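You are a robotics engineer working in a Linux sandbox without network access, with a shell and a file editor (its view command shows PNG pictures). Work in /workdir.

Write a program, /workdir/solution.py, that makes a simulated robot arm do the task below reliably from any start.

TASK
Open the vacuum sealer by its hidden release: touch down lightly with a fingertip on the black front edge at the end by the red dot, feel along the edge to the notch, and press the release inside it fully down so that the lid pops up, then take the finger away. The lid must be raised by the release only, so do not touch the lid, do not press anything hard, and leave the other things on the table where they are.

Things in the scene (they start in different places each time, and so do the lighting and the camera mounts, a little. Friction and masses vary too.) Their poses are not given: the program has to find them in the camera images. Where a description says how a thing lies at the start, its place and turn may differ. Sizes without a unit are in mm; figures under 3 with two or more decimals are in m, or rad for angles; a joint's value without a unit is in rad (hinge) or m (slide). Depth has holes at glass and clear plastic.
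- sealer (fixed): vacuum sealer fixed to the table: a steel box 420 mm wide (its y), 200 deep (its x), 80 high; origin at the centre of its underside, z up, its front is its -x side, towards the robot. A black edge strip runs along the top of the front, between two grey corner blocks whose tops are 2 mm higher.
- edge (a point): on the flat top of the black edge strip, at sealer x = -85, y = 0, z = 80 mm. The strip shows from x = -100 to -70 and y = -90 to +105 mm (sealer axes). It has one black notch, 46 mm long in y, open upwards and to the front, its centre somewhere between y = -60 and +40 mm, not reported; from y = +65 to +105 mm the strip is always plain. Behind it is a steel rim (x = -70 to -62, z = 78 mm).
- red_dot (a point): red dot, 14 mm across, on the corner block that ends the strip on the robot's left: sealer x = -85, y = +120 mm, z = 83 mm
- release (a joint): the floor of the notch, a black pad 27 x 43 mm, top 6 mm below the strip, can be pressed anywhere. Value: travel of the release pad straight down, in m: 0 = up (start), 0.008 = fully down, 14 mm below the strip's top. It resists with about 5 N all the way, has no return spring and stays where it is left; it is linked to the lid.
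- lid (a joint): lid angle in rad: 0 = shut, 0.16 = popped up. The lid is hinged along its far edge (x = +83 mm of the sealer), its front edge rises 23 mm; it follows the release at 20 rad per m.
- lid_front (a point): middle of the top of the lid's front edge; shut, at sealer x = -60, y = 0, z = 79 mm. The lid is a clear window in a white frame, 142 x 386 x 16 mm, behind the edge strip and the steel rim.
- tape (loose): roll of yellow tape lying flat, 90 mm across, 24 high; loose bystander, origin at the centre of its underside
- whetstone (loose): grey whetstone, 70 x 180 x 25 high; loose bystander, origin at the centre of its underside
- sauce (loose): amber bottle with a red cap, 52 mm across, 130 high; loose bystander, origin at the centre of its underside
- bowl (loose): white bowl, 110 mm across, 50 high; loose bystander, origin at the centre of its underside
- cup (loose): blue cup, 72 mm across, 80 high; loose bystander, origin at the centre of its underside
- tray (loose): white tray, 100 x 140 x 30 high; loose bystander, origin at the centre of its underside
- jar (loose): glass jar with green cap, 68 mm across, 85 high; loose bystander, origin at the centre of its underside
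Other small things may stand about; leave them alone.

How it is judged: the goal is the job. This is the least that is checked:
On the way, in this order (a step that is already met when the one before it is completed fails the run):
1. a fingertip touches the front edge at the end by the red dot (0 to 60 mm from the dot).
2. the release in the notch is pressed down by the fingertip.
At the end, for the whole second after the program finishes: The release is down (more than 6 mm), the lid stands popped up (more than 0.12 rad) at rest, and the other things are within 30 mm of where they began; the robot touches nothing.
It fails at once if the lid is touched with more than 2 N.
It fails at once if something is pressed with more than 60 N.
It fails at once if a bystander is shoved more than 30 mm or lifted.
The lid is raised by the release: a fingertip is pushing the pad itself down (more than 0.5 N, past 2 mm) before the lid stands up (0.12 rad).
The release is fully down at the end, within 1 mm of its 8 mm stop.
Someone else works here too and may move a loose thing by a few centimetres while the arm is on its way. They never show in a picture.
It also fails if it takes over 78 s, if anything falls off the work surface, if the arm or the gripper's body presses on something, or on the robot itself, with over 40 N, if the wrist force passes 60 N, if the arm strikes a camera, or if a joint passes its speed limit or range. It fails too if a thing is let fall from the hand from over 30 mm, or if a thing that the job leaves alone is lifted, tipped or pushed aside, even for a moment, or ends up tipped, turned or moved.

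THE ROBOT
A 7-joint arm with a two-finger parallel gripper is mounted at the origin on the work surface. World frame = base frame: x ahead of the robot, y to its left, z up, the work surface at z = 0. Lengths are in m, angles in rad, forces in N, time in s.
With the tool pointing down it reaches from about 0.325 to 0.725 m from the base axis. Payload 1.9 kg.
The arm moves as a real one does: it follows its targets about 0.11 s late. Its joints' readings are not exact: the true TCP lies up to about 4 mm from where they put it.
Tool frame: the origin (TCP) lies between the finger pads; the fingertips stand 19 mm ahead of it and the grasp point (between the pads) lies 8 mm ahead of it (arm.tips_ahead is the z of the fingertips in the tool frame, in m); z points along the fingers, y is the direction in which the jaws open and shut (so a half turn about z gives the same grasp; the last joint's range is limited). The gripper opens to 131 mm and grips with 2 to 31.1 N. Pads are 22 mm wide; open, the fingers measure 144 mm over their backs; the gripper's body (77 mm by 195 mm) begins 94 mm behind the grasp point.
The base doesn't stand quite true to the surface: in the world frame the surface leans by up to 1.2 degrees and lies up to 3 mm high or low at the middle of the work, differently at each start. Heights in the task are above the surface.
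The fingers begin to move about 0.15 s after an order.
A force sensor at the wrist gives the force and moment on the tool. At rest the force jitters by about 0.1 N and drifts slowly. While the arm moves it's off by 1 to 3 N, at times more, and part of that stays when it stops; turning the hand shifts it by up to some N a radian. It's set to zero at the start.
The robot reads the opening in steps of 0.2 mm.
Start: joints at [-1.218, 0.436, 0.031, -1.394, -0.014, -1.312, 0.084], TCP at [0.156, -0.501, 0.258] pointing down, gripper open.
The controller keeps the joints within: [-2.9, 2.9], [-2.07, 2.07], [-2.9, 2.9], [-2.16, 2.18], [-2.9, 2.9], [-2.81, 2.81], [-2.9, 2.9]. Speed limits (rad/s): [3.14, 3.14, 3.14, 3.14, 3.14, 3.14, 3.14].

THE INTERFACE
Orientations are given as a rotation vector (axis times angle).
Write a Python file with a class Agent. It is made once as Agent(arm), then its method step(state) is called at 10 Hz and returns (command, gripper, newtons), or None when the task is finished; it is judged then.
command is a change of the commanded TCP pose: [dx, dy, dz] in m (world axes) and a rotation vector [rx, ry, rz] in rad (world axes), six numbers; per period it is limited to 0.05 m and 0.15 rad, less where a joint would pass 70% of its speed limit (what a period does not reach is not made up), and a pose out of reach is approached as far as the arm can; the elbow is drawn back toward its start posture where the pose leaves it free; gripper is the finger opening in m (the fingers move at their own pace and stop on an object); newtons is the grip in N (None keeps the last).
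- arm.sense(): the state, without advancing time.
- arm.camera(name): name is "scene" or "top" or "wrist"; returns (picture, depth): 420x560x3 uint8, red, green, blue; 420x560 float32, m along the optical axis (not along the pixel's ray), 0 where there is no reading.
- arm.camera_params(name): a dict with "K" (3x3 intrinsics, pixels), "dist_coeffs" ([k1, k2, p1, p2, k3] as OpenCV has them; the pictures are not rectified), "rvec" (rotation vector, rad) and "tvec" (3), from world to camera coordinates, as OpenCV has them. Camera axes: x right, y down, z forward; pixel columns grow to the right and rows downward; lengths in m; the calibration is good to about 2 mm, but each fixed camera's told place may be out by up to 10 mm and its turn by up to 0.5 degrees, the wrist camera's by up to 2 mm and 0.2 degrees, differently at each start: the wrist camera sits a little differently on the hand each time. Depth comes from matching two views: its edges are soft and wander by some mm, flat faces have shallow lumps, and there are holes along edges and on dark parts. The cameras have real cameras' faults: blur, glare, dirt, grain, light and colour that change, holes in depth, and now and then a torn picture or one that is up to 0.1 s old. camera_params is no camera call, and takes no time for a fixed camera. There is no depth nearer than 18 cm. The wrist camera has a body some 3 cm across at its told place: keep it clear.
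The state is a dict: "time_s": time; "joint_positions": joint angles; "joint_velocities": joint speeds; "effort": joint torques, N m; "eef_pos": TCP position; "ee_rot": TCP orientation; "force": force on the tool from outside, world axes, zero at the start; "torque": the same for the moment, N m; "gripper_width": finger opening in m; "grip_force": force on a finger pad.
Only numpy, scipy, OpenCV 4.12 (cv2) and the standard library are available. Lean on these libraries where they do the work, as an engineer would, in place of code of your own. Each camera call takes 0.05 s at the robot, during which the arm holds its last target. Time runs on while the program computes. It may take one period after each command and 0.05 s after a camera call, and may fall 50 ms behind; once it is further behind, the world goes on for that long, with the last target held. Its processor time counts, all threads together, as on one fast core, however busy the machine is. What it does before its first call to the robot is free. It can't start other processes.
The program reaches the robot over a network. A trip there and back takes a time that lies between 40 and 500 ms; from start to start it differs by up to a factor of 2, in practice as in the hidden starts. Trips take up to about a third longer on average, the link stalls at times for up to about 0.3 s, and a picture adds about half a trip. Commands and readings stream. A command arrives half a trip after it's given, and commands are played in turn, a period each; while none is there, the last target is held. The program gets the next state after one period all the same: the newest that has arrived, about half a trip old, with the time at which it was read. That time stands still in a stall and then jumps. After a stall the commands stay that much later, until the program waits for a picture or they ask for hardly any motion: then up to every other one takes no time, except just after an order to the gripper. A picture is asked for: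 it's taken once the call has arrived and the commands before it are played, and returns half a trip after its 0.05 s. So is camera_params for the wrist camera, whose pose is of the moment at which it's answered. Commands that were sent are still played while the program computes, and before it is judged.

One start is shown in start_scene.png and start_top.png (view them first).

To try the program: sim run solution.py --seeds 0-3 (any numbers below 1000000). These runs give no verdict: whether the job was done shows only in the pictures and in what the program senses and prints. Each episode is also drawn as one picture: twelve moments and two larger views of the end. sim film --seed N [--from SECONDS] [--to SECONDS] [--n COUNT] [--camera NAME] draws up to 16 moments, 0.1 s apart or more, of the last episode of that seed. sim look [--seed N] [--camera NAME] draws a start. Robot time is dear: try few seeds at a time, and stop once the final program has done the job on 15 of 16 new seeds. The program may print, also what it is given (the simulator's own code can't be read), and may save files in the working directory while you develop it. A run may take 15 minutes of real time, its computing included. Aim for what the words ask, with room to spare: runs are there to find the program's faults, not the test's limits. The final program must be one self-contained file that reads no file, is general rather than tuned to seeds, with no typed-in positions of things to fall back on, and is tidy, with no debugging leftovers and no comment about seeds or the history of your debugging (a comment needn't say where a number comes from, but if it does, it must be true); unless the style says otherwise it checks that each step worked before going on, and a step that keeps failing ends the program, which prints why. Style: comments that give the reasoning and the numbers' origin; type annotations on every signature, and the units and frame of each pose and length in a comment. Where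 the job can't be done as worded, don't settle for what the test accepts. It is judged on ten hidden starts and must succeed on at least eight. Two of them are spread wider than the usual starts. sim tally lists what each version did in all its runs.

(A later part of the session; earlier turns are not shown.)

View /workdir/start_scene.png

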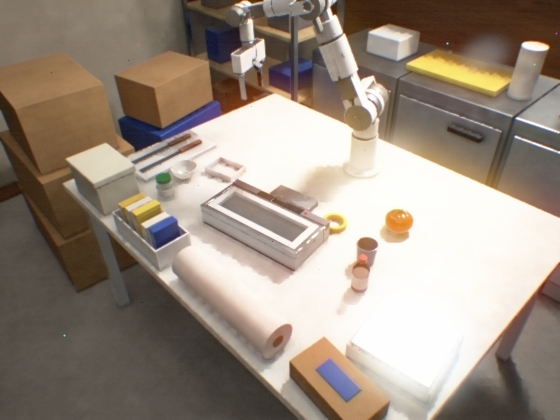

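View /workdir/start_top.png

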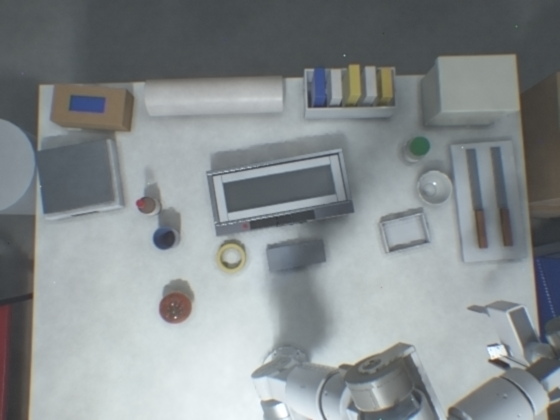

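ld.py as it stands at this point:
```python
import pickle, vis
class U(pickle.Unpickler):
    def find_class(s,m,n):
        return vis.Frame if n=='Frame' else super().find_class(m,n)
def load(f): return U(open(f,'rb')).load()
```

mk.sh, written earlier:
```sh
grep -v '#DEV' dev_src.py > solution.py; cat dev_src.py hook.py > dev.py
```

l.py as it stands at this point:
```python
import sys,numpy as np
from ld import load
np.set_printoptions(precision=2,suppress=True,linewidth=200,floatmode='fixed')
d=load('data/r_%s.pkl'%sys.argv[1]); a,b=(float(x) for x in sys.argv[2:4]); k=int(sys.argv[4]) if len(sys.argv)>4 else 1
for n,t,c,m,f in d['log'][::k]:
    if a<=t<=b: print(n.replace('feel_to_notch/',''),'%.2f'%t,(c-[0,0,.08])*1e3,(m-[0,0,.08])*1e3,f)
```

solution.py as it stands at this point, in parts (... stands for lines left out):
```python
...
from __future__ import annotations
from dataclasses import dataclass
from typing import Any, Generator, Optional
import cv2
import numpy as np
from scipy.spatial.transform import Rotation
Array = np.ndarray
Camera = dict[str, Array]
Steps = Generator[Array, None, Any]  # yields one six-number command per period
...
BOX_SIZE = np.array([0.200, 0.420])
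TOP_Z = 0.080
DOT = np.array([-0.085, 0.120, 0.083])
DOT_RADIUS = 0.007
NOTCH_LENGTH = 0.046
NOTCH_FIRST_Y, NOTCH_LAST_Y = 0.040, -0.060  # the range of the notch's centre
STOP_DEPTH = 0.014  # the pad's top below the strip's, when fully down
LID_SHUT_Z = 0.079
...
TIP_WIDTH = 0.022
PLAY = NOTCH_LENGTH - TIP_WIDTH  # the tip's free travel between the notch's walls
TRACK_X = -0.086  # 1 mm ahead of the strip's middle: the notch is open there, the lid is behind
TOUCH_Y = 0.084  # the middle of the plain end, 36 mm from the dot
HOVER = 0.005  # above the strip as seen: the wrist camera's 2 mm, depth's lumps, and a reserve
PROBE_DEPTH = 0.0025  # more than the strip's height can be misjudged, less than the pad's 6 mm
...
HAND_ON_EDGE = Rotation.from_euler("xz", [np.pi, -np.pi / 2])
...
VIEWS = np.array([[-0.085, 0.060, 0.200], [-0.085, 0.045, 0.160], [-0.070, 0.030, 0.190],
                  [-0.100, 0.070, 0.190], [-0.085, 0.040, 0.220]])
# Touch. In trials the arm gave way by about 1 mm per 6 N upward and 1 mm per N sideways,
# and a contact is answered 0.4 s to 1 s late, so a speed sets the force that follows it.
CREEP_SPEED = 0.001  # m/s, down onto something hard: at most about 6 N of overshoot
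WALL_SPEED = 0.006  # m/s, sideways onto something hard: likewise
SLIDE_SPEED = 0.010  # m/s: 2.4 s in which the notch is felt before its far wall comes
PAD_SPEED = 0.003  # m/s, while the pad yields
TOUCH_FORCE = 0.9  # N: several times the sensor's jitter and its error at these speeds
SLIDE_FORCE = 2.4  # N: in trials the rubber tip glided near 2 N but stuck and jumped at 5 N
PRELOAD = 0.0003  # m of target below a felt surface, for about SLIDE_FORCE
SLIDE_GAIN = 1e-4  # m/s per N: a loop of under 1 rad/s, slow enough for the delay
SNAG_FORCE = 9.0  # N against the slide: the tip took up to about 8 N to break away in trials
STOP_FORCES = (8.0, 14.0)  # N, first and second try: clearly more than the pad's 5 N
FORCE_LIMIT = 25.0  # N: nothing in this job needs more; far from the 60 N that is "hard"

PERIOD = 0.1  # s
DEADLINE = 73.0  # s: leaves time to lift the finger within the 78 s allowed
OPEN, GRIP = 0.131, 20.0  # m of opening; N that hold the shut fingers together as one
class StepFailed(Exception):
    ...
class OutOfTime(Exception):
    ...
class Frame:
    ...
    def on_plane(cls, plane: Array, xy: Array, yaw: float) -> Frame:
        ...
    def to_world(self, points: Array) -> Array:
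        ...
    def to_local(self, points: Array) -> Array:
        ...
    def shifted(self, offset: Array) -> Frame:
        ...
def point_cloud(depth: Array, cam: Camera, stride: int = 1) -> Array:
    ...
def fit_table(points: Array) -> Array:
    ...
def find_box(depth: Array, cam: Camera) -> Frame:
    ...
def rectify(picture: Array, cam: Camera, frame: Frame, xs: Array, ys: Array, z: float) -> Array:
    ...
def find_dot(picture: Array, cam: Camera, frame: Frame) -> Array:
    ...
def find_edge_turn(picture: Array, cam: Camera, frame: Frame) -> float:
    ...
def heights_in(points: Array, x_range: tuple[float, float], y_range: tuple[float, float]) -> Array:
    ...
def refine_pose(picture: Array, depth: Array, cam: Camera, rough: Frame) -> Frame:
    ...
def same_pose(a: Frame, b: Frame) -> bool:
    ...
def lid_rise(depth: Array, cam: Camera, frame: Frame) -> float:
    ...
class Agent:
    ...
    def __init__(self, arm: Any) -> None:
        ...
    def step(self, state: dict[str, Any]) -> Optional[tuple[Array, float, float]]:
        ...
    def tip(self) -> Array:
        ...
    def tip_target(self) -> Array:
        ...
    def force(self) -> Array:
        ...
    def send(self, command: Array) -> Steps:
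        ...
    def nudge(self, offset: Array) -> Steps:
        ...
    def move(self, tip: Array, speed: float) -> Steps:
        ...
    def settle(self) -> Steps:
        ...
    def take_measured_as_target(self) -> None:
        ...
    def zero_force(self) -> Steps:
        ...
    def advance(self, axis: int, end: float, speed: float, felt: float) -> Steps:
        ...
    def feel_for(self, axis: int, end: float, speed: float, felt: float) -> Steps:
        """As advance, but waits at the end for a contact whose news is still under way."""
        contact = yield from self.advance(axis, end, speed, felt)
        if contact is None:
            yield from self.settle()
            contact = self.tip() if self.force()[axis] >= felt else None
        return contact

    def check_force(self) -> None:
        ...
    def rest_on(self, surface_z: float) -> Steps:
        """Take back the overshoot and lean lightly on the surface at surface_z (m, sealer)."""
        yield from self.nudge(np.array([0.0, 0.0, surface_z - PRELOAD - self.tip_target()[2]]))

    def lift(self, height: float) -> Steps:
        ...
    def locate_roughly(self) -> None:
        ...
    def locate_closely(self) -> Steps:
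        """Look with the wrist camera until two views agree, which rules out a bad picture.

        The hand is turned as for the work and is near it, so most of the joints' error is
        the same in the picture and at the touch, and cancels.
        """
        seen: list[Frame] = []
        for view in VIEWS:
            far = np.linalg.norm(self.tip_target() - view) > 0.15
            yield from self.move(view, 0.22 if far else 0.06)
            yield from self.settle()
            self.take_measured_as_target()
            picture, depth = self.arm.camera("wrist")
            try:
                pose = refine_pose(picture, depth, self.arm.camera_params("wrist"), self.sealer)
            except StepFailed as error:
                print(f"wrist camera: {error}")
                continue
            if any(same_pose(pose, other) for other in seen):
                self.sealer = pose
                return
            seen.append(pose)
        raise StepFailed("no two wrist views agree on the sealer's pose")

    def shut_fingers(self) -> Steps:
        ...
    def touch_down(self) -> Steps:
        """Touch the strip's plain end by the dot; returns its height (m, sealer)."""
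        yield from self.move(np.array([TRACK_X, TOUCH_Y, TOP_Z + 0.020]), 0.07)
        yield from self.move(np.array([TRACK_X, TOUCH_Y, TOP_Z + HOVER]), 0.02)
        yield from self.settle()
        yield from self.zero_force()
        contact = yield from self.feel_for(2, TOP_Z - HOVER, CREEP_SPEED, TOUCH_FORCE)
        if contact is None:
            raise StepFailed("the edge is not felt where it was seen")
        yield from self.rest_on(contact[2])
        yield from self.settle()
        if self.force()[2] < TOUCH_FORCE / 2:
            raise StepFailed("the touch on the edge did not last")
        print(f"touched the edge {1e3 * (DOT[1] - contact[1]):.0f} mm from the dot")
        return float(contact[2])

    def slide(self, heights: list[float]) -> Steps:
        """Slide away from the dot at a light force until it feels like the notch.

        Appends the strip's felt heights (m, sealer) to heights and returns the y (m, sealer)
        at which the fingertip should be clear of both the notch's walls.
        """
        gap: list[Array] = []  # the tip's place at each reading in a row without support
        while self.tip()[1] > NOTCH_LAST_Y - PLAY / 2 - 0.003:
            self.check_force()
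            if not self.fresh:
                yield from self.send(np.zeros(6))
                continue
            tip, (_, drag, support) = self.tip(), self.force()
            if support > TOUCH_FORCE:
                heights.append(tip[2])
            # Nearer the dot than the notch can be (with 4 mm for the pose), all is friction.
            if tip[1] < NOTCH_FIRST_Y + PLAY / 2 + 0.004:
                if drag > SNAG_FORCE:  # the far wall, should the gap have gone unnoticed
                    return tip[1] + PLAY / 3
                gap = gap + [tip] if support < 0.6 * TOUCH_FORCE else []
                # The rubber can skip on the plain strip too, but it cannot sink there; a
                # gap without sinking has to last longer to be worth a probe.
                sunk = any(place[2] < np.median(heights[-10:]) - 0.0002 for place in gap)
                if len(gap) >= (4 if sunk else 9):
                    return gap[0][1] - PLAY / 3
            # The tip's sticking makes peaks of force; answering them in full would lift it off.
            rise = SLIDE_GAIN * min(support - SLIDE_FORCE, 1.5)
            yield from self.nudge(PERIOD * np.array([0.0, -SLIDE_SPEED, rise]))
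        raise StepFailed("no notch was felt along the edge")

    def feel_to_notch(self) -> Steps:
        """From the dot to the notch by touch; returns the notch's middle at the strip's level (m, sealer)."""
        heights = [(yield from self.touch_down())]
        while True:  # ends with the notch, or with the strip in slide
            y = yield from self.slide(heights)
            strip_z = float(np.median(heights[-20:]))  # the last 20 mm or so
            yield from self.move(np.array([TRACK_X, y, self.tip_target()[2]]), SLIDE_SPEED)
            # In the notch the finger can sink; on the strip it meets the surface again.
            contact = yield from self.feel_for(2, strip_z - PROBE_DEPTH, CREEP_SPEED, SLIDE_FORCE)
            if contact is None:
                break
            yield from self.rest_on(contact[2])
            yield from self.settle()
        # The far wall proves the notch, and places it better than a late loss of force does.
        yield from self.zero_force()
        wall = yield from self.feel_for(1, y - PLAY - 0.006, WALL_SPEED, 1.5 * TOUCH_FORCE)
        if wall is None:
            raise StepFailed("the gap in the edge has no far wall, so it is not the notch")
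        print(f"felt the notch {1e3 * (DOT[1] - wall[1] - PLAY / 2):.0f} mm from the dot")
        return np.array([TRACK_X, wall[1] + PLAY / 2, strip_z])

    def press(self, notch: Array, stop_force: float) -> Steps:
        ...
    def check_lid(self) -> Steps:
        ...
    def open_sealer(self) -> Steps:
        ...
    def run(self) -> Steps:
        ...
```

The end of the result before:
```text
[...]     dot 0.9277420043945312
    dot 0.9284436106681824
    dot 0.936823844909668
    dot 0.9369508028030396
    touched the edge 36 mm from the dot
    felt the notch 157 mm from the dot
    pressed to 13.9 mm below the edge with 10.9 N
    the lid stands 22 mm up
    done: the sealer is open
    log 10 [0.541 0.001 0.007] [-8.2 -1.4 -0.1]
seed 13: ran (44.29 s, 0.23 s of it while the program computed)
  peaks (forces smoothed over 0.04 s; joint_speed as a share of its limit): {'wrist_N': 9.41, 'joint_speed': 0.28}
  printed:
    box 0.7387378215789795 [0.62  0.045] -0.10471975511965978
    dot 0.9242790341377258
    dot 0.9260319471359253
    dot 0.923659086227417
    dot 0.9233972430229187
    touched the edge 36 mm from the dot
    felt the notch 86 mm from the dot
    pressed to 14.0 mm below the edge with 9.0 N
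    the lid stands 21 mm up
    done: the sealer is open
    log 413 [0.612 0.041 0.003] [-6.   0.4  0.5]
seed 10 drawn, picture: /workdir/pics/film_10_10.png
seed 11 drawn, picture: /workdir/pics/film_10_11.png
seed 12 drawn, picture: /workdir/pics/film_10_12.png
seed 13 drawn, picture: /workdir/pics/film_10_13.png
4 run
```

```bash
cd /workdir; cat > s.py <<'E'
import sys,numpy as np,itertools
from ld import load
for k in sys.argv[1:]:
    d=load(f'data/r_{k}.pkl'); o=[]
    for n,g in itertools.groupby(d['log'],lambda l:l[0].replace('feel_to_notch/','').split('/')[0]):
        g=list(g); o.append('%s@%.0f:%.1fN'%(n,g[0][1],max(np.linalg.norm(l[4]) for l in g)))
    print(k,' '.join(o))
E
python3 s.py 1398 479 10 413; python3 l.py 1398 16 40 | cut -c1-110
```

```text
1398 locate_closely@0:1.7N shut_fingers@7:0.4N touch_down@9:4.4N slide@19:15.8N move@32:1.1N feel_for@32:0.8N zero_force@35:0.4N feel_for@35:0.9N press@39:10.4N check_lid@48:10.3N @51:0.4N
479 locate_closely@0:2.2N shut_fingers@8:0.5N touch_down@10:3.6N slide@21:12.4N move@26:0.3N feel_for@26:0.4N zero_force@29:0.5N feel_for@30:1.0N press@32:11.0N check_lid@41:11.0N @44:0.4N
10 locate_closely@0:3.0N shut_fingers@7:0.7N touch_down@9:5.1N slide@21:11.7N move@33:0.7N feel_for@34:0.8N zero_force@36:0.5N feel_for@37:0.9N press@40:11.2N check_lid@49:11.4N @52:0.4N
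413 locate_closely@0:2.5N shut_fingers@7:0.6N touch_down@9:3.2N slide@19:8.9N move@24:0.6N feel_for@24:0.6N zero_force@27:0.3N feel_for@28:0.7N press@31:9.6N check_lid@40:9.5N @42:0.3N
touch_down/feel_for/advance 16.02 [-86.00  84.00   0.70] [-86.01  83.99   1.25] [-0.01 -0.15 -0.11]
touch_down/feel_for/advance 16.14 [-86.00  84.00   0.60] [-86.01  83.99   1.12] [ 0.02 -0.13 -0.22]
touch_down/feel_for/advance 16.25 [-86.00  84.00   0.50] [-86.00  84.00   1.01] [ 0.20 -0.15 -0.11]
touch_down/feel_for/advance 16.35 [-86.00  84.00   0.40] [-86.01  83.99   0.91] [ 0.33 -0.31 -0.23]
touch_down/feel_for/advance 16.46 [-86.00  84.00   0.30] [-86.01  83.99   0.80] [-0.17  0.00 -0.35]
touch_down/feel_for/advance 16.53 [-86.00  84.00   0.20] [-86.01  83.99   0.73] [ 0.23 -0.09 -0.01]
touch_down/feel_for/advance 16.60 [-86.00  84.00   0.10] [-86.01  83.99   0.66] [ 0.22  0.17 -0.22]
touch_down/feel_for/advance 16.76 [-86.00  84.00  -0.00] [-86.01  84.00   0.50] [0.35 0.05 0.01]
touch_down/feel_for/advance 16.86 [-86.00  84.00  -0.10] [-86.01  83.99   0.40] [-0.00 -0.04 -0.16]
touch_down/feel_for/advance 16.94 [-86.00  84.00  -0.20] [-86.01  83.99   0.32] [ 0.18 -0.02 -0.14]
touch_down/feel_for/advance 17.03 [-86.00  84.00  -0.30] [-86.01  83.99   0.23] [ 0.06 -0.03 -0.15]
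touch_down/feel_for/advance 17.15 [-86.00  84.00  -0.40] [-86.01  84.00   0.11] [ 0.01 -0.11  0.12]
touch_down/feel_for/advance 17.25 [-86.00  84.00  -0.50] [-86.01  83.99   0.01] [ 0.12 -0.03 -0.14]
touch_down/feel_for/advance 17.33 [-86.00  84.00  -0.60] [-86.01  83.99  -0.07] [ 0.07 -0.09  0.07]
touch_down/feel_for/advance 17.46 [-86.00  84.00  -0.70] [-86.01  83.99  -0.20] [ 0.01 -0.18 -0.18]
touch_down/feel_for/advance 17.56 [-86.00  84.00  -0.80] [-86.01  83.99  -0.30] [ 0.07  0.16 -0.36]
touch_down/feel_for/advance 17.66 [-86.00  84.00  -0.90] [-86.01  84.00  -0.40] [-0.11 -0.19 -0.03]
touch_down/feel_for/advance 17.73 [-86.00  84.00  -1.00] [-86.01  84.00  -0.47] [ 0.15 -0.03 -0.17]
touch_down/feel_for/advance 17.86 [-86.00  84.00  -1.10] [-86.01  83.99  -0.60] [ 0.09 -0.20 -0.16]
touch_down/feel_for/advance 17.93 [-86.00  84.00  -1.20] [-86.01  83.99  -0.66] [ 0.18 -0.19 -0.19]
touch_down/feel_for/advance 18.00 [-86.00  84.00  -1.30] [-86.01  83.99  -0.73] [-0.01 -0.19  0.01]
touch_down/feel_for/advance 18.16 [-86.00  84.00  -1.40] [-86.00  83.99  -0.75] [-0.14 -0.08  0.58]
touch_down/rest_on 18.23 [-86.00  84.00  -1.05] [-86.01  83.99  -0.75] [-0.33 -0.18  1.38]
touch_down/settle 18.32 [-86.00  84.00  -1.05] [-86.00  83.99  -0.76] [-0.39  0.17  2.00]
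touch_down/settle 18.44 [-86.00  84.00  -1.05] [-86.00  83.99  -0.77] [-0.86  0.23  2.94]
touch_down/settle 18.55 [-86.00  84.00  -1.05] [-85.99  83.99  -0.78] [-1.32  0.16  4.15]
slide 18.62 [-86.00  83.00  -1.04] [-86.00  83.99  -0.79] [-1.27  0.23  4.77]
slide 18.74 [-86.00  82.00  -1.02] [-86.00  83.99  -0.79] [-1.10  0.13  4.51]
slide 18.83 [-86.00  81.00  -1.01] [-86.00  83.99  -0.79] [-1.20  0.22  4.53]
slide 18.95 [-86.00  80.00  -0.99] [-86.00  83.99  -0.79] [-1.36  0.17  5.27]
slide 19.04 [-86.00  79.00  -0.98] [-86.00  83.98  -0.79] [-1.39  0.22  4.73]
slide 19.11 [-86.00  78.00  -0.96] [-86.00  83.97  -0.80] [-1.55  0.71  5.30]
slide 19.26 [-86.00  77.00  -0.95] [-85.99  83.91  -0.80] [-1.70  2.19  6.35]
slide 19.32 [-86.00  76.00  -0.93] [-85.99  83.88  -0.80] [-1.83  2.89  6.44]
slide 19.45 [-86.00  75.00  -0.92] [-85.98  83.83  -0.80] [-2.08  4.27  7.46]
slide 19.56 [-86.00  74.00  -0.90] [-85.98  83.77  -0.80] [-2.23  5.29  7.76]
slide 19.66 [-86.00  73.00  -0.89] [-85.98  83.73  -0.80] [-2.45  6.27  8.42]
slide 19.75 [-86.00  72.00  -0.87] [-85.97  83.69  -0.80] [-2.75  7.15  8.77]
slide 19.84 [-86.00  71.00  -0.86] [-85.97  83.65  -0.80] [-2.90  8.02  9.89]
slide 19.93 [-86.00  70.00  -0.84] [-85.97  83.61  -0.80] [-3.17  9.01 10.29]
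slide 20.05 [-86.00  69.00  -0.83] [-85.96  83.55  -0.80] [-3.55  9.46 10.50]
slide 20.16 [-86.00  68.00  -0.81] [-85.95  83.49  -0.80] [-3.48 10.96 10.87]
slide 20.23 [-86.00  67.00  -0.80] [-85.35  81.50  -0.78] [-2.44  8.64  9.12]
slide 20.36 [-86.00  66.00  -0.78] [-84.72  78.32  -0.76] [-0.46  6.46  6.36]
slide 20.44 [-86.00  65.00  -0.77] [-84.57  77.18  -0.76] [-0.86  5.94  6.48]
slide 20.56 [-86.00  64.00  -0.75] [-84.40  75.56  -0.75] [-0.47  5.41  6.27]
slide 20.62 [-86.00  63.00  -0.74] [-84.35  74.88  -0.75] [-0.33  5.87  6.20]
slide 20.75 [-86.00  62.00  -0.73] [-84.22  72.97  -0.72] [0.25 5.53 3.40]
slide 20.82 [-86.00  61.00  -0.71] [-84.16  71.61  -0.75] [0.21 4.96 6.18]
slide 20.93 [-86.00  60.00  -0.70] [-84.19  69.00  -0.73] [0.90 4.78 5.31]
slide 21.05 [-86.00  59.00  -0.68] [-84.66  64.88  -0.71] [1.13 3.74 4.40]
slide 21.16 [-86.00  58.00  -0.67] [-85.31  62.27  -0.75] [1.05 2.32 8.54]
slide 21.23 [-86.00  57.00  -0.67] [-85.51  61.41  -0.68] [0.54 2.00 1.97]
slide 21.33 [-86.00  56.00  -0.66] [-85.62  60.94  -0.72] [0.88 2.18 4.09]
slide 21.46 [-86.00  55.00  -0.64] [-85.62  60.88  -0.72] [0.92 4.27 4.67]
slide 21.52 [-86.00  54.00  -0.63] [-85.62  60.84  -0.72] [0.83 4.97 4.96]
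slide 21.64 [-86.00  53.00  -0.61] [-85.62  60.72  -0.72] [0.33 5.71 5.08]
slide 21.75 [-86.00  52.00  -0.62] [-85.77  58.66  -0.68] [0.71 4.37 1.50]
slide 21.85 [-86.00  51.00  -0.62] [-85.96  56.35  -0.69] [0.93 1.11 2.42]
slide 21.94 [-86.00  50.00  -0.61] [-86.05  55.17  -0.70] [0.81 1.11 3.72]
slide 22.04 [-86.00  49.00  -0.59] [-86.08  54.74  -0.70] [0.38 3.78 5.49]
slide 22.16 [-86.00  48.00  -0.58] [-86.07  54.65  -0.70] [0.28 4.91 5.51]
slide 22.23 [-86.00  47.00  -0.56] [-86.07  54.62  -0.70] [0.28 6.00 6.01]
slide 22.33 [-86.00  46.00  -0.55] [-86.08  54.15  -0.71] [0.20 6.02 6.88]
slide 22.46 [-86.00  45.00  -0.53] [-86.14  51.10  -0.70] [0.86 0.65 4.88]
slide 22.54 [-86.00  44.00  -0.55] [-86.22  49.20  -0.63] [0.78 3.05 0.55]
slide 22.63 [-86.00  43.00  -0.55] [-86.38  47.20  -0.64] [0.34 2.20 2.89]
slide 22.72 [-86.00  42.00  -0.53] [-86.48  46.09  -0.69] [0.48 2.18 5.76]
slide 22.86 [-86.00  41.00  -0.52] [-86.48  45.80  -0.67] [0.00 2.90 4.20]
slide 22.90 [-86.00  40.00  -0.50] [-86.48  45.78  -0.66] [0.21 3.52 4.29]
slide 23.03 [-86.00  39.00  -0.49] [-86.48  45.72  -0.67] [-0.23  5.12  5.64]
slide 23.10 [-86.00  38.00  -0.47] [-86.48  45.69  -0.67] [-0.33  5.54  5.45]
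slide 23.26 [-86.00  37.00  -0.46] [-86.40  44.33  -0.67] [0.35 5.45 6.44]
slide 23.36 [-86.00  36.00  -0.44] [-86.39  41.88  -0.67] [0.23 4.09 7.19]
slide 23.46 [-86.00  35.00  -0.43] [-86.58  38.78  -0.67] [0.50 1.06 6.04]
slide 23.55 [-86.00  34.00  -0.45] [-86.70  37.36  -0.57] [0.51 1.31 0.46]
slide 23.66 [-86.00  33.00  -0.46] [-86.72  36.51  -0.59] [0.10 1.19 0.80]
slide 23.73 [-86.00  32.00  -0.47] [-86.69  36.20  -0.61] [0.32 1.49 1.67]
slide 23.85 [-86.00  31.00  -0.47] [-86.60  35.64  -0.61] [-0.30  2.28  2.21]
slide 23.96 [-86.00  30.00  -0.49] [-86.46  34.41  -0.59] [-0.21  1.94  1.10]
slide 24.05 [-86.00  29.00  -0.50] [-86.39  33.47  -0.59] [-0.13  1.36  0.94]
slide 24.15 [-86.00  28.00  -0.52] [-86.32  32.37  -0.58] [-0.04  1.20  0.73]
slide 24.26 [-86.00  27.00  -0.53] [-86.24  31.05  -0.57] [0.62 0.24 0.69]
slide 24.32 [-86.00  26.00  -0.55] [-86.24  30.33  -0.58] [0.40 0.25 1.00]
slide 24.46 [-86.00  25.00  -0.57] [-86.17  29.10  -0.55] [0.21 0.34 0.30]
slide 24.54 [-86.00  24.00  -0.59] [-86.17  28.37  -0.57] [0.25 0.80 0.40]
slide 24.61 [-86.00  23.00  -0.61] [-86.14  27.82  -0.56] [0.06 0.83 0.61]
slide 24.75 [-86.00  22.00  -0.63] [-86.06  26.47  -0.54] [ 0.48  0.12 -0.26]
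slide 24.86 [-86.00  21.00  -0.65] [-86.04  25.51  -0.55] [0.24 0.52 0.41]
slide 24.95 [-86.00  20.00  -0.67] [-85.97  24.64  -0.53] [-0.10  0.20  0.32]
slide 25.05 [-86.00  19.00  -0.69] [-85.94  23.77  -0.54] [0.26 0.92 0.93]
slide 25.11 [-86.00  18.00  -0.71] [-85.92  23.22  -0.54] [0.05 0.86 0.28]
slide 25.25 [-86.00  17.00  -0.73] [-85.86  21.75  -0.52] [-0.06 -0.00  0.20]
slide 25.36 [-86.00  16.00  -0.75] [-85.85  20.77  -0.53] [0.55 0.31 0.26]
slide 25.45 [-86.00  15.00  -0.77] [-85.83  20.02  -0.53] [0.29 0.64 0.80]
slide 25.52 [-86.00  14.00  -0.78] [-85.82  19.41  -0.54] [0.34 1.64 1.51]
slide 25.65 [-86.00  13.00  -0.78] [-85.78  18.27  -0.55] [-0.04  1.89  2.23]
slide 25.75 [-86.00  12.00  -0.79] [-85.74  17.46  -0.53] [-0.43  1.84  1.41]
slide 25.85 [-86.00  11.00  -0.78] [-85.71  16.47  -0.55] [0.66 2.25 3.04]
slide 25.94 [-86.00  10.00  -0.79] [-85.68  15.65  -0.53] [0.50 3.04 2.24]
slide 26.04 [-86.00   9.00  -0.77] [-85.65  14.51  -0.55] [0.15 3.74 4.30]
slide 26.15 [-86.00   8.00  -0.76] [-85.64  13.42  -0.54] [0.51 3.17 3.93]
slide 26.23 [-86.00   7.00  -0.75] [-85.64  12.79  -0.53] [0.08 3.83 2.58]
slide 26.27 [-86.00   6.00  -0.75] [-85.64  12.35  -0.54] [-0.16  2.82  3.05]
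slide 26.46 [-86.00   5.00  -0.74] [-85.63  10.59  -0.53] [-0.19  4.06  3.27]
slide 26.56 [-86.00   4.00  -0.73] [-85.63   9.47  -0.53] [0.53 3.61 3.58]
slide 26.62 [-86.00   3.00  -0.71] [-85.63   8.77  -0.54] [0.48 3.64 4.49]
slide 26.73 [-86.00   2.00  -0.70] [-85.64   7.96  -0.53] [0.34 5.13 5.16]
slide 26.85 [-86.00   1.00  -0.68] [-85.65   6.54  -0.54] [0.06 3.94 5.69]
slide 26.94 [-86.00   0.00  -0.67] [-85.66   5.42  -0.54] [-0.00  3.18  5.62]
slide 27.02 [-86.00  -1.00  -0.65] [-85.67   4.81  -0.52] [-0.23  4.80  4.48]
slide 27.13 [-86.00  -2.00  -0.64] [-85.70   3.60  -0.53] [0.33 5.06 6.15]
slide 27.25 [-86.00  -3.00  -0.62] [-85.73   2.17  -0.52] [0.60 3.53 4.44]
slide 27.32 [-86.00  -4.00  -0.61] [-85.74   1.52  -0.51] [0.21 4.79 5.20]
slide 27.45 [-86.00  -5.00  -0.59] [-85.78   0.30  -0.51] [0.26 4.89 5.09]
slide 27.56 [-86.00  -6.00  -0.58] [-85.81  -1.04  -0.50] [0.52 3.53 4.54]
slide 27.66 [-86.00  -7.00  -0.56] [-85.85  -2.05  -0.51] [0.37 3.98 6.11]
slide 27.73 [-86.00  -8.00  -0.55] [-85.86  -2.69  -0.50] [0.16 4.48 5.87]
slide 27.83 [-86.00  -9.00  -0.53] [-85.89  -3.85  -0.48] [0.47 4.24 4.18]
slide 27.93 [-86.00 -10.00  -0.52] [-85.93  -5.00  -0.50] [0.84 3.50 4.74]
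slide 27.93 [-86.00 -10.00  -0.52] [-85.93  -5.00  -0.50] [0.84 3.50 4.74]
slide 27.93 [-86.00 -10.00  -0.52] [-85.93  -5.00  -0.50] [0.84 3.50 4.74]
slide 28.25 [-86.00 -11.00  -0.50] [-86.03  -8.14  -0.48] [0.25 4.34 5.92]
slide 28.35 [-86.00 -12.00  -0.49] [-86.04  -8.22  -0.47] [0.46 4.08 4.39]
slide 28.43 [-86.00 -13.00  -0.47] [-86.03  -8.25  -0.48] [0.13 5.44 4.82]
slide 28.54 [-86.00 -14.00  -0.46] [-86.06  -9.32  -0.47] [0.71 4.58 5.14]
slide 28.66 [-86.00 -15.00  -0.44] [-86.10 -10.31  -0.46] [0.24 4.27 3.70]
slide 28.74 [-86.00 -16.00  -0.43] [-86.11 -10.50  -0.46] [0.33 4.83 4.68]
slide 28.84 [-86.00 -17.00  -0.41] [-86.11 -11.10  -0.46] [0.46 4.50 5.00]
slide 28.90 [-86.00 -18.00  -0.40] [-86.13 -11.78  -0.46] [0.46 5.16 5.06]
slide 29.05 [-86.00 -19.00  -0.38] [-86.15 -13.22  -0.46] [0.42 5.14 4.78]
slide 29.15 [-86.00 -20.00  -0.37] [-86.17 -14.40  -0.46] [0.38 4.41 5.27]
slide 29.15 [-86.00 -20.00  -0.37] [-86.17 -14.40  -0.46] [0.38 4.41 5.27]
slide 29.30 [-86.00 -21.00  -0.36] [-86.19 -16.36  -0.43] [0.14 4.97 3.60]
slide 29.46 [-86.00 -22.00  -0.34] [-86.23 -18.06  -0.44] [0.35 4.44 4.35]
slide 29.52 [-86.00 -23.00  -0.33] [-86.24 -18.44  -0.44] [0.25 4.46 4.57]
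slide 29.65 [-86.00 -24.00  -0.31] [-86.23 -19.46  -0.44] [-0.42  4.12  4.01]
slide 29.73 [-86.00 -25.00  -0.30] [-86.24 -20.08  -0.44] [0.14 3.97 3.91]
slide 29.85 [-86.00 -26.00  -0.28] [-86.22 -20.56  -0.44] [0.02 3.96 3.97]
slide 29.95 [-86.00 -27.00  -0.27] [-86.22 -22.11  -0.43] [-0.25  4.06  4.03]
slide 30.04 [-86.00 -28.00  -0.25] [-86.22 -23.02  -0.43] [-0.20  3.15  3.88]
slide 30.15 [-86.00 -29.00  -0.25] [-86.27 -24.49  -0.42] [0.41 3.06 2.47]
slide 30.25 [-86.00 -30.00  -0.25] [-86.29 -25.35  -0.42] [0.43 2.86 2.26]
slide 30.35 [-86.00 -31.00  -0.25] [-86.31 -26.38  -0.41] [0.14 2.29 2.23]
slide 30.44 [-86.00 -32.00  -0.26] [-86.34 -27.38  -0.41] [-0.22  2.08  1.78]
slide 30.56 [-86.00 -33.00  -0.27] [-86.36 -28.58  -0.40] [0.36 1.82 1.54]
slide 30.64 [-86.00 -34.00  -0.28] [-86.38 -29.45  -0.39] [0.14 1.51 1.06]
slide 30.76 [-86.00 -35.00  -0.29] [-86.38 -30.61  -0.39] [0.31 1.40 1.20]
slide 30.85 [-86.00 -36.00  -0.31] [-86.37 -31.48  -0.39] [-0.06  0.68  1.11]
slide 30.96 [-86.00 -37.00  -0.33] [-86.33 -32.46  -0.38] [-0.01  0.68  0.43]
slide 31.03 [-86.00 -38.00  -0.35] [-86.30 -33.19  -0.38] [0.35 0.54 0.25]
slide 31.15 [-86.00 -39.00  -0.37] [-86.26 -34.27  -0.37] [ 0.22  0.30 -0.19]
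slide 31.23 [-86.00 -40.00  -0.40] [-86.23 -34.95  -0.37] [ 0.21  0.29 -0.26]
slide 31.34 [-86.00 -41.00  -0.42] [-86.18 -35.99  -0.35] [0.17 0.07 0.05]
slide 31.46 [-86.00 -42.00  -0.45] [-86.09 -36.96  -0.33] [ 0.08  0.30 -0.15]
slide 31.55 [-86.00 -43.00  -0.48] [-86.07 -37.80  -0.33] [-0.15 -0.10 -0.14]
slide 31.64 [-86.00 -44.00  -0.50] [-86.04 -38.65  -0.34] [ 0.10  0.05 -0.05]
move 31.74 [-86.00 -43.45  -0.50] [-86.03 -39.60  -0.36] [0.12 0.21 0.04]
move 31.84 [-86.00 -42.23  -0.50] [-86.02 -40.57  -0.38] [ 0.37  0.27 -0.17]
move 31.95 [-86.00 -41.01  -0.50] [-86.02 -41.61  -0.41] [ 0.37 -0.30 -0.03]
move 32.04 [-86.00 -40.46  -0.50] [-86.02 -42.50  -0.44] [ 0.24  0.39 -0.95]
feel_for/advance 32.16 [-86.00 -40.46  -0.60] [-86.02 -43.62  -0.48] [ 0.00 -0.20 -0.31]
feel_for/advance 32.25 [-86.00 -40.46  -0.70] [-86.03 -43.66  -0.47] [ 0.14 -0.13 -0.76]
feel_for/advance 32.33 [-86.00 -40.46  -0.80] [-85.94 -43.34  -0.50] [ 0.14 -0.23 -0.25]
feel_for/advance 32.46 [-86.00 -40.46  -0.90] [-85.79 -41.67  -0.59] [ 0.35 -0.16 -0.27]
feel_for/advance 32.56 [-86.00 -40.46  -1.00] [-86.09 -40.73  -0.91] [ 0.08 -0.26  0.01]
feel_for/advance 32.63 [-86.00 -40.46  -1.10] [-86.02 -40.58  -0.86] [-0.20  0.14 -0.14]
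feel_for/advance 32.68 [-86.00 -40.46  -1.20] [-86.04 -40.58  -0.86] [ 0.04 -0.21 -0.23]
feel_for/advance 32.85 [-86.00 -40.46  -1.30] [-86.02 -40.53  -0.89] [-0.08 -0.11 -0.32]
feel_for/advance 32.93 [-86.00 -40.46  -1.40] [-86.02 -40.50  -0.95] [ 0.04 -0.35 -0.01]
feel_for/advance 33.05 [-86.00 -40.46  -1.50] [-86.00 -40.47  -0.98] [-0.07 -0.20 -0.08]
feel_for/advance 33.15 [-86.00 -40.46  -1.60] [-85.98 -40.44  -1.03] [-0.13 -0.20 -0.23]
feel_for/advance 33.22 [-86.00 -40.46  -1.70] [-85.96 -40.43  -1.05] [-0.10 -0.12 -0.11]
feel_for/advance 33.36 [-86.00 -40.46  -1.80] [-85.93 -40.39  -1.11] [-0.36 -0.02 -0.05]
feel_for/advance 33.43 [-86.00 -40.46  -1.90] [-85.90 -40.37  -1.14] [-0.17 -0.22 -0.10]
feel_for/advance 33.55 [-86.00 -40.46  -2.00] [-85.87 -40.35  -1.18] [-0.01 -0.25 -0.16]
feel_for/advance 33.66 [-86.00 -40.46  -2.10] [-85.84 -40.32  -1.22] [-0.30 -0.16 -0.05]
feel_for/advance 33.76 [-86.00 -40.46  -2.20] [-85.82 -40.31  -1.32] [ 0.03 -0.12 -0.06]
feel_for/advance 33.86 [-86.00 -40.46  -2.30] [-85.90 -40.27  -1.59] [ 0.12 -0.09  0.02]
feel_for/advance 33.95 [-86.00 -40.46  -2.40] [-85.92 -40.24  -1.77] [-0.01 -0.15  0.04]
feel_for/advance 34.05 [-86.00 -40.46  -2.50] [-85.94 -40.23  -1.93] [ 0.16 -0.30 -0.02]
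feel_for/advance 34.15 [-86.00 -40.46  -2.60] [-85.97 -40.32  -2.06] [-0.07 -0.54  0.11]
feel_for/advance 34.25 [-86.00 -40.46  -2.70] [-85.99 -40.39  -2.17] [ 0.16 -0.31  0.10]
feel_for/advance 34.35 [-86.00 -40.46  -2.80] [-86.00 -40.43  -2.28] [ 0.03 -0.01  0.03]
feel_for/advance 34.46 [-86.00 -40.46  -2.90] [-86.00 -40.45  -2.39] [ 0.13 -0.35  0.00]
feel_for/advance 34.56 [-86.00 -40.46  -2.93] [-86.01 -40.47  -2.50] [ 0.05 -0.32 -0.08]
feel_for/settle 34.65 [-86.00 -40.46  -2.93] [-86.01 -40.47  -2.59] [ 0.21 -0.52 -0.02]
feel_for/settle 34.75 [-86.00 -40.46  -2.93] [-86.01 -40.47  -2.69] [ 0.12 -0.54  0.01]
feel_for/settle 34.85 [-86.00 -40.46  -2.93] [-86.01 -40.47  -2.79] [-0.17 -0.22 -0.16]
zero_force 34.96 [-86.00 -40.46  -2.93] [-86.02 -40.47  -2.87] [ 0.10 -0.29 -0.14]
zero_force 35.05 [-86.00 -40.46  -2.93] [-86.01 -40.47  -2.88] [ 0.17 -0.16  0.06]
zero_force 35.12 [-86.00 -40.46  -2.93] [-86.01 -40.47  -2.88] [ 0.04 -0.27 -0.13]
zero_force 35.25 [-86.00 -40.46  -2.93] [-86.01 -40.47  -2.89] [ 0.28 -0.25  0.00]
zero_force 35.35 [-86.00 -40.46  -2.93] [-86.01 -40.47  -2.90] [ 0.03 -0.18  0.23]
feel_for/advance 35.43 [-86.00 -41.06  -2.93] [-86.01 -40.47  -2.90] [ 0.06 -0.06  0.02]
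feel_for/advance 35.56 [-86.00 -41.66  -2.93] [-86.01 -40.47  -2.90] [0.00 0.00 0.01]
feel_for/advance 35.63 [-86.00 -42.26  -2.93] [-86.02 -40.47  -2.91] [ 0.11 -0.17  0.12]
feel_for/advance 35.76 [-86.00 -42.86  -2.93] [-86.02 -40.47  -2.91] [ 0.05 -0.17  0.08]
feel_for/advance 35.84 [-86.00 -43.46  -2.93] [-86.02 -40.58  -2.91] [ 0.35  0.10 -0.24]
feel_for/advance 35.92 [-86.00 -44.06  -2.93] [-86.12 -41.03  -2.92] [ 0.00 -0.22 -0.12]
feel_for/advance 36.00 [-86.00 -44.66  -2.93] [-86.27 -41.55  -3.04] [-0.06 -0.25  0.03]
feel_for/advance 36.16 [-86.00 -45.26  -2.93] [-86.35 -42.52  -3.14] [-0.02  0.01  0.12]
feel_for/advance 36.24 [-86.00 -45.86  -2.93] [-86.16 -43.05  -3.03] [-0.31  0.24 -0.09]
feel_for/advance 36.32 [-86.00 -46.46  -2.93] [-86.10 -43.45  -2.99] [-0.10  0.17  0.18]
feel_for/advance 36.45 [-86.00 -47.06  -2.93] [-86.06 -44.25  -2.95] [-0.09 -0.24 -0.38]
feel_for/advance 36.50 [-86.00 -47.66  -2.93] [-86.04 -44.57  -2.93] [-0.37 -0.05 -0.29]
feel_for/advance 36.64 [-86.00 -48.26  -2.93] [-86.02 -45.41  -2.91] [-0.34 -0.24 -0.29]
feel_for/advance 36.76 [-86.00 -48.86  -2.93] [-86.02 -46.11  -2.90] [ 0.08 -0.27 -0.20]
feel_for/advance 36.81 [-86.00 -49.46  -2.93] [-86.02 -46.41  -2.90] [ 0.10  0.15 -0.28]
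feel_for/advance 36.92 [-86.00 -50.06  -2.93] [-86.02 -47.06  -2.90] [-0.47  0.04 -0.14]
feel_for/advance 37.02 [-86.00 -50.66  -2.93] [-86.01 -47.71  -2.89] [ 0.28  0.08 -0.06]
feel_for/advance 37.16 [-86.00 -51.26  -2.93] [-86.01 -48.51  -2.89] [-0.14  0.20 -0.16]
feel_for/advance 37.25 [-86.00 -51.86  -2.93] [-86.01 -49.06  -2.89] [-0.16  0.46 -0.39]
feel_for/advance 37.35 [-86.00 -52.46  -2.93] [-86.01 -49.66  -2.89] [-0.32  0.26 -0.11]
feel_for/advance 37.44 [-86.00 -53.06  -2.93] [-86.01 -50.21  -2.89] [ 0.07  0.19 -0.14]
feel_for/advance 37.52 [-86.00 -53.66  -2.93] [-86.01 -50.66  -2.89] [ 0.03  0.31 -0.05]
feel_for/advance 37.62 [-86.00 -54.26  -2.93] [-86.01 -51.31  -2.89] [-0.10  0.24 -0.32]
feel_for/advance 37.73 [-86.00 -54.86  -2.93] [-86.01 -51.91  -2.89] [-0.08  0.12 -0.71]
feel_for/advance 37.86 [-86.00 -55.46  -2.93] [-86.01 -52.71  -2.89] [-0.08  0.38 -0.10]
feel_for/advance 37.93 [-86.00 -56.06  -2.93] [-86.01 -53.16  -2.89] [ 0.06  0.23 -0.04]
feel_for/advance 38.02 [-86.00 -56.66  -2.93] [-86.01 -53.71  -2.89] [-0.35  0.23 -0.48]
feel_for/advance 38.14 [-86.00 -57.26  -2.93] [-86.01 -54.41  -2.89] [-0.34  0.02  0.00]
feel_for/advance 38.26 [-86.00 -57.86  -2.93] [-86.01 -55.11  -2.89] [-0.16  0.29 -0.19]
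feel_for/advance 38.35 [-86.00 -58.46  -2.93] [-86.01 -55.66  -2.89] [ 0.08  0.45 -0.22]
feel_for/advance 38.46 [-86.00 -59.06  -2.93] [-86.01 -56.31  -2.89] [-0.44  0.09 -0.21]
feel_for/advance 38.55 [-86.00 -59.66  -2.93] [-86.01 -56.86  -2.89] [-0.18  0.33  0.02]
feel_for/advance 38.65 [-86.00 -60.26  -2.93] [-86.01 -57.46  -2.89] [-0.25  0.12 -0.04]
feel_for/advance 38.76 [-86.00 -60.86  -2.93] [-86.01 -58.11  -2.89] [-0.18  0.21 -0.43]
feel_for/advance 38.84 [-86.00 -61.46  -2.93] [-86.01 -58.61  -2.89] [-0.37  0.13 -0.08]
feel_for/advance 38.90 [-86.00 -62.06  -2.93] [-86.01 -58.96  -2.89] [-0.05  0.48 -0.41]
feel_for/advance 39.06 [-86.00 -62.66  -2.93] [-86.01 -59.91  -2.89] [-0.33  0.14 -0.42]
feel_for/advance 39.15 [-86.00 -63.26  -2.93] [-86.01 -60.45  -2.89] [ 0.03  0.18 -0.04]
feel_for/advance 39.23 [-86.00 -63.86  -2.93] [-86.00 -60.48  -2.91] [-0.28  0.89 -0.08]
press/move 39.36 [-85.99 -63.50  -2.93] [-86.00 -60.56  -2.91] [-0.74  1.82  0.64]
press/move 39.46 [-85.98 -62.52  -2.93] [-85.99 -60.61  -2.92] [-0.70  3.16  1.23]
press/move 39.55 [-85.96 -61.06  -2.93] [-85.98 -60.67  -2.94] [-1.08  4.09  2.01]
press/move 39.66 [-85.95 -59.25  -2.93] [-85.97 -60.74  -2.96] [-1.36  5.78  2.66]
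press/move 39.74 [-85.94 -57.24  -2.93] [-85.97 -60.75  -2.96] [-1.43  6.01  3.11]
press/move 39.83 [-85.94 -55.16  -2.93] [-85.97 -60.75  -2.96] [-1.37  6.19  3.23]
press/move 39.96 [-85.95 -53.15  -2.93] [-85.95 -60.67  -2.96] [-1.61  4.82  2.43]
```

```bash
cd /workdir; python3 - <<'E'
s=open('dev_src.py').read()
def rep(a,b):
    global s
    assert s.count(a)==1,a
    s=s.replace(a,b)
rep('''PRELOAD = 0.0003  # m of target below a felt surface, for about SLIDE_FORCE
SLIDE_GAIN = 1e-4  # m/s per N: a loop of under 1 rad/s, slow enough for the delay
''','''SLIDE_P = 6e-5  # m per N: with the arm's 6 N/mm a loop gain of 0.4, stable at any delay
SLIDE_I = 8e-5  # m/s per N: a loop of about 0.5 rad/s, slow enough for the delay
''')
rep("SLIDE_FORCE = 2.4 ","SLIDE_FORCE = 2.2 ")
rep('''        """Take back the overshoot and lean lightly on the surface at surface_z (m, sealer)."""
        yield from self.nudge(np.array([0.0, 0.0, surface_z - PRELOAD - self.tip_target()[2]]))''',
'''        """Take the target back up to the surface felt at surface_z (m, sealer).

        The joints' friction keeps the tip leaning on it; any more would wedge the rubber.
        """
        yield from self.nudge(np.array([0.0, 0.0, surface_z - self.tip_target()[2]]))''')
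rep('''        yield from self.rest_on(contact[2])
        yield from self.settle()
        if self.force()[2] < TOUCH_FORCE / 2:
            raise StepFailed("the touch on the edge did not last")
''','''        yield from self.settle()
        if self.force()[2] < TOUCH_FORCE:
            raise StepFailed("the touch on the edge did not last")
        yield from self.rest_on(contact[2])
''')
rep('''            yield from self.rest_on(contact[2])
            yield from self.settle()
''','''            yield from self.rest_on(contact[2])
''')
rep('''        while self.tip()[1] > NOTCH_LAST_Y''','''        error = 0.0  # N above SLIDE_FORCE, smoothed over about 0.3 s
        while self.tip()[1] > NOTCH_LAST_Y''')
rep('''            # The tip's sticking makes peaks of force; answering them in full would lift it off.
            rise = SLIDE_GAIN * min(support - SLIDE_FORCE, 1.5)
            yield from self.nudge(PERIOD * np.array([0.0, -SLIDE_SPEED, rise]))
''','''            # PI control of the height. The tip's sticking makes peaks of force, which are
            # capped in the integral: summed in full they would lift the finger off.
            change = 0.3 * (support - SLIDE_FORCE - error)
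            error += change
            rise = SLIDE_P * change + SLIDE_I * PERIOD * min(error, 1.5)
            yield from self.nudge(np.array([0.0, -SLIDE_SPEED * PERIOD, rise]))
''')
open('dev_src.py','w').write(s)
E
sh mk.sh; sim run dev.py --seeds 10-11 | grep -v 'tops\|dot 0'; python3 s.py 1398 479; python3 l.py 1398 18 34 2| cut -c1-110; ls -t data | head -3
```

```text
seed 10: ran (53.09 s, 0.23 s of it while the program computed)
  peaks (forces smoothed over 0.04 s; joint_speed as a share of its limit): {'wrist_N': 10.62, 'joint_speed': 0.31}
  printed:
    box 0.7776350975036621 [ 0.555 -0.135] -0.15707963267948966
    touched the edge 36 mm from the dot
    felt the notch 169 mm from the dot
    pressed to 14.0 mm below the edge with 9.5 N
    the lid stands 22 mm up
    done: the sealer is open
    log 1398 [ 0.557 -0.14   0.003] [-9.   0.3  0.5]
seed 11: ran (47.06 s, 0.23 s of it while the program computed)
  peaks (forces smoothed over 0.04 s; joint_speed as a share of its limit): {'wrist_N': 10.15, 'joint_speed': 0.31}
  printed:
    box 0.6735904812812805 [0.55  0.045] -0.1832595714594046
    touched the edge 36 mm from the dot
    felt the notch 89 mm from the dot
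    pressed to 13.9 mm below the edge with 10.0 N
    the lid stands 21 mm up
    done: the sealer is open
    log 479 [0.563 0.048 0.001] [-11.5  -0.7   0.1]
seed 10 drawn, picture: /workdir/pics/film_12_10.png
seed 11 drawn, picture: /workdir/pics/film_12_11.png
2 run
1398 locate_closely@0:1.7N shut_fingers@7:0.4N touch_down@9:5.9N slide@20:10.2N move@32:0.5N feel_for@33:0.5N zero_force@35:0.4N feel_for@36:1.2N press@40:10.1N check_lid@48:10.1N @51:0.3N
479 locate_closely@0:2.2N shut_fingers@8:0.5N touch_down@10:6.1N slide@22:10.0N move@27:0.5N feel_for@27:0.6N zero_force@30:0.4N feel_for@30:0.5N press@33:10.4N check_lid@42:10.4N @45:0.3N
touch_down/feel_for/advance 18.00 [-86.00  84.00  -1.30] [-86.01  83.99  -0.73] [-0.01 -0.19  0.01]
touch_down/settle 18.23 [-86.00  84.00  -1.40] [-86.01  83.99  -0.75] [-0.33 -0.18  1.38]
touch_down/settle 18.44 [-86.00  84.00  -1.40] [-86.00  83.99  -0.77] [-0.86  0.23  2.94]
touch_down/settle 18.62 [-86.00  84.00  -1.40] [-86.00  83.99  -0.79] [-1.42  0.27  5.29]
touch_down/settle 18.83 [-86.00  84.00  -1.40] [-86.00  83.99  -0.80] [-1.41  0.27  5.25]
touch_down/settle 19.04 [-86.00  84.00  -1.40] [-86.00  83.99  -0.80] [-1.53  0.15  5.08]
touch_down/settle 19.26 [-86.00  84.00  -1.40] [-86.00  83.99  -0.80] [-1.54  0.23  5.71]
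touch_down/rest_on 19.45 [-86.00  84.00  -0.75] [-86.00  83.99  -0.80] [-1.54  0.24  5.62]
slide 19.66 [-86.00  82.00  -0.64] [-86.00  83.99  -0.80] [-1.40  0.19  5.42]
slide 19.84 [-86.00  80.00  -0.56] [-86.00  83.99  -0.80] [-1.38  0.20  5.51]
slide 20.05 [-86.00  78.00  -0.52] [-86.00  83.96  -0.80] [-1.43  0.74  5.43]
slide 20.23 [-86.00  76.00  -0.46] [-85.99  83.88  -0.80] [-1.51  3.15  6.48]
slide 20.44 [-86.00  74.00  -0.39] [-85.99  83.78  -0.79] [-1.98  5.33  7.16]
slide 20.62 [-86.00  72.00  -0.33] [-85.97  83.68  -0.79] [-2.08  6.64  7.50]
slide 20.82 [-86.00  70.00  -0.37] [-85.38  80.75  -0.77] [-0.45  4.64  5.20]
slide 21.05 [-86.00  68.00  -0.37] [-85.07  77.38  -0.77] [0.52 3.45 4.58]
slide 21.23 [-86.00  66.00  -0.51] [-85.58  69.60  -0.68] [ 0.63 -0.81  0.33]
slide 21.46 [-86.00  64.00  -0.58] [-86.19  67.80  -0.69] [0.66 1.27 0.45]
slide 21.64 [-86.00  62.00  -0.65] [-86.35  66.28  -0.67] [-0.20  0.65  0.07]
slide 21.85 [-86.00  60.00  -0.69] [-86.38  64.31  -0.70] [ 0.22 -0.21  0.73]
slide 22.04 [-86.00  58.00  -0.73] [-86.31  62.63  -0.68] [ 0.10 -0.00  0.73]
slide 22.23 [-86.00  56.00  -0.77] [-86.12  61.10  -0.66] [ 0.32  0.57 -0.05]
slide 22.46 [-86.00  54.00  -0.79] [-86.00  58.85  -0.66] [0.19 0.78 0.26]
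slide 22.63 [-86.00  52.00  -0.83] [-85.93  56.95  -0.65] [ 0.15 -0.25 -0.15]
slide 22.86 [-86.00  50.00  -0.85] [-85.96  54.74  -0.66] [-0.17  0.73  1.01]
slide 23.03 [-86.00  48.00  -0.88] [-85.98  52.88  -0.61] [-0.05  0.73  0.35]
slide 23.26 [-86.00  46.00  -0.92] [-86.02  50.65  -0.63] [0.22 0.67 0.21]
slide 23.46 [-86.00  44.00  -0.95] [-85.99  48.54  -0.60] [ 0.18 -0.27 -0.19]
slide 23.66 [-86.00  42.00  -0.94] [-85.94  47.43  -0.65] [0.05 1.79 2.33]
slide 23.85 [-86.00  40.00  -0.88] [-85.82  45.99  -0.66] [-0.21  3.35  3.80]
slide 24.05 [-86.00  38.00  -0.79] [-85.71  44.43  -0.67] [-0.03  3.68  5.08]
slide 24.26 [-86.00  36.00  -0.71] [-85.60  40.40  -0.63] [0.77 3.78 4.18]
slide 24.46 [-86.00  34.00  -0.70] [-85.69  38.04  -0.65] [0.50 3.01 4.68]
slide 24.61 [-86.00  32.00  -0.66] [-85.70  37.85  -0.64] [0.55 4.35 4.63]
slide 24.86 [-86.00  30.00  -0.65] [-85.97  34.07  -0.60] [0.62 3.30 2.29]
slide 25.05 [-86.00  28.00  -0.61] [-86.02  33.00  -0.63] [0.61 4.01 5.46]
slide 25.25 [-86.00  26.00  -0.58] [-86.08  30.76  -0.61] [0.16 3.67 5.13]
slide 25.45 [-86.00  24.00  -0.54] [-86.09  29.08  -0.62] [0.35 3.57 5.35]
slide 25.65 [-86.00  22.00  -0.50] [-86.08  26.62  -0.60] [0.13 4.08 5.01]
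slide 25.85 [-86.00  20.00  -0.53] [-86.10  24.48  -0.58] [0.91 3.40 3.53]
slide 26.04 [-86.00  18.00  -0.54] [-86.16  22.16  -0.57] [0.31 2.77 3.35]
slide 26.23 [-86.00  16.00  -0.54] [-86.21  20.50  -0.56] [0.08 3.24 1.86]
slide 26.46 [-86.00  14.00  -0.51] [-86.20  18.44  -0.56] [-0.09  2.34  3.40]
slide 26.62 [-86.00  12.00  -0.48] [-86.15  16.93  -0.56] [0.34 2.34 3.59]
slide 26.85 [-86.00  10.00  -0.49] [-86.09  14.47  -0.54] [-0.02  1.55  1.87]
slide 27.02 [-86.00   8.00  -0.52] [-86.10  12.67  -0.53] [-0.26  1.56  1.89]
slide 27.25 [-86.00   6.00  -0.53] [-86.15  10.35  -0.51] [0.34 2.21 0.92]
slide 27.45 [-86.00   4.00  -0.53] [-86.15   8.90  -0.51] [-0.10  2.77  2.18]
slide 27.66 [-86.00   2.00  -0.52] [-86.06   6.71  -0.51] [0.14 2.32 2.88]
slide 27.83 [-86.00   0.00  -0.49] [-86.02   4.94  -0.51] [0.35 2.77 3.18]
slide 27.93 [-86.00  -1.00  -0.48] [-86.01   3.88  -0.51] [0.63 2.49 2.94]
slide 28.25 [-86.00  -2.00  -0.48] [-86.02   0.77  -0.49] [0.24 1.40 2.81]
slide 28.43 [-86.00  -4.00  -0.50] [-86.04   0.52  -0.48] [-0.05  2.76  1.78]
slide 28.66 [-86.00  -6.00  -0.51] [-86.08  -1.28  -0.47] [0.06 2.00 1.46]
slide 28.84 [-86.00  -8.00  -0.52] [-86.08  -2.48  -0.46] [0.21 2.41 1.99]
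slide 29.05 [-86.00 -10.00  -0.54] [-86.02  -4.73  -0.46] [0.60 1.46 1.16]
slide 29.15 [-86.00 -11.00  -0.54] [-86.00  -5.64  -0.46] [0.13 2.62 1.81]
slide 29.46 [-86.00 -13.00  -0.56] [-85.96  -8.77  -0.44] [0.46 1.97 1.44]
slide 29.65 [-86.00 -15.00  -0.53] [-85.95 -10.42  -0.46] [-0.25  2.42  3.08]
slide 29.85 [-86.00 -17.00  -0.51] [-85.94 -10.95  -0.44] [0.10 3.36 2.93]
slide 30.04 [-86.00 -19.00  -0.46] [-85.89 -12.87  -0.44] [-0.33  3.38  3.94]
slide 30.25 [-86.00 -21.00  -0.44] [-85.86 -15.27  -0.43] [0.37 3.74 3.20]
slide 30.44 [-86.00 -23.00  -0.42] [-85.90 -17.45  -0.44] [-0.18  3.44  3.23]
slide 30.64 [-86.00 -25.00  -0.41] [-85.98 -19.70  -0.43] [0.30 3.34 3.02]
slide 30.85 [-86.00 -27.00  -0.38] [-86.11 -21.98  -0.42] [0.18 2.84 3.43]
slide 31.03 [-86.00 -29.00  -0.38] [-86.17 -23.63  -0.42] [0.44 3.21 3.06]
slide 31.23 [-86.00 -31.00  -0.38] [-86.18 -25.58  -0.42] [0.25 3.12 2.70]
slide 31.46 [-86.00 -33.00  -0.37] [-86.17 -28.03  -0.42] [0.12 2.83 2.57]
slide 31.64 [-86.00 -35.00  -0.38] [-86.18 -29.92  -0.43] [0.15 2.30 2.35]
slide 31.84 [-86.00 -37.00  -0.40] [-86.19 -32.01  -0.43] [0.42 2.11 1.80]
slide 32.04 [-86.00 -39.00  -0.44] [-86.24 -34.16  -0.47] [0.31 1.66 0.40]
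slide 32.25 [-86.00 -41.00  -0.53] [-86.71 -37.07  -0.69] [ 0.11 -0.18 -0.74]
move 32.46 [-86.00 -41.58  -0.53] [-86.22 -38.32  -0.46] [ 0.23 -0.07 -0.37]
move 32.63 [-86.00 -42.16  -0.53] [-86.08 -39.72  -0.45] [-0.29  0.33 -0.19]
feel_for/advance 32.85 [-86.00 -42.16  -0.73] [-86.07 -41.56  -0.50] [ 0.08  0.02 -0.47]
feel_for/advance 33.05 [-86.00 -42.16  -0.93] [-86.02 -42.02  -0.49] [-0.01 -0.02 -0.14]
feel_for/advance 33.22 [-86.00 -42.16  -1.13] [-86.02 -42.09  -0.56] [-0.04  0.06 -0.15]
feel_for/advance 33.43 [-86.00 -42.16  -1.33] [-86.03 -42.04  -0.72] [-0.14 -0.05 -0.15]
feel_for/advance 33.66 [-86.00 -42.16  -1.53] [-85.73 -42.14  -0.85] [-0.21  0.01 -0.08]
feel_for/advance 33.86 [-86.00 -42.16  -1.73] [-85.80 -42.16  -1.11] [ 0.20  0.05 -0.05]
r_1398.pkl
r_479.pkl
r_10.pkl
```

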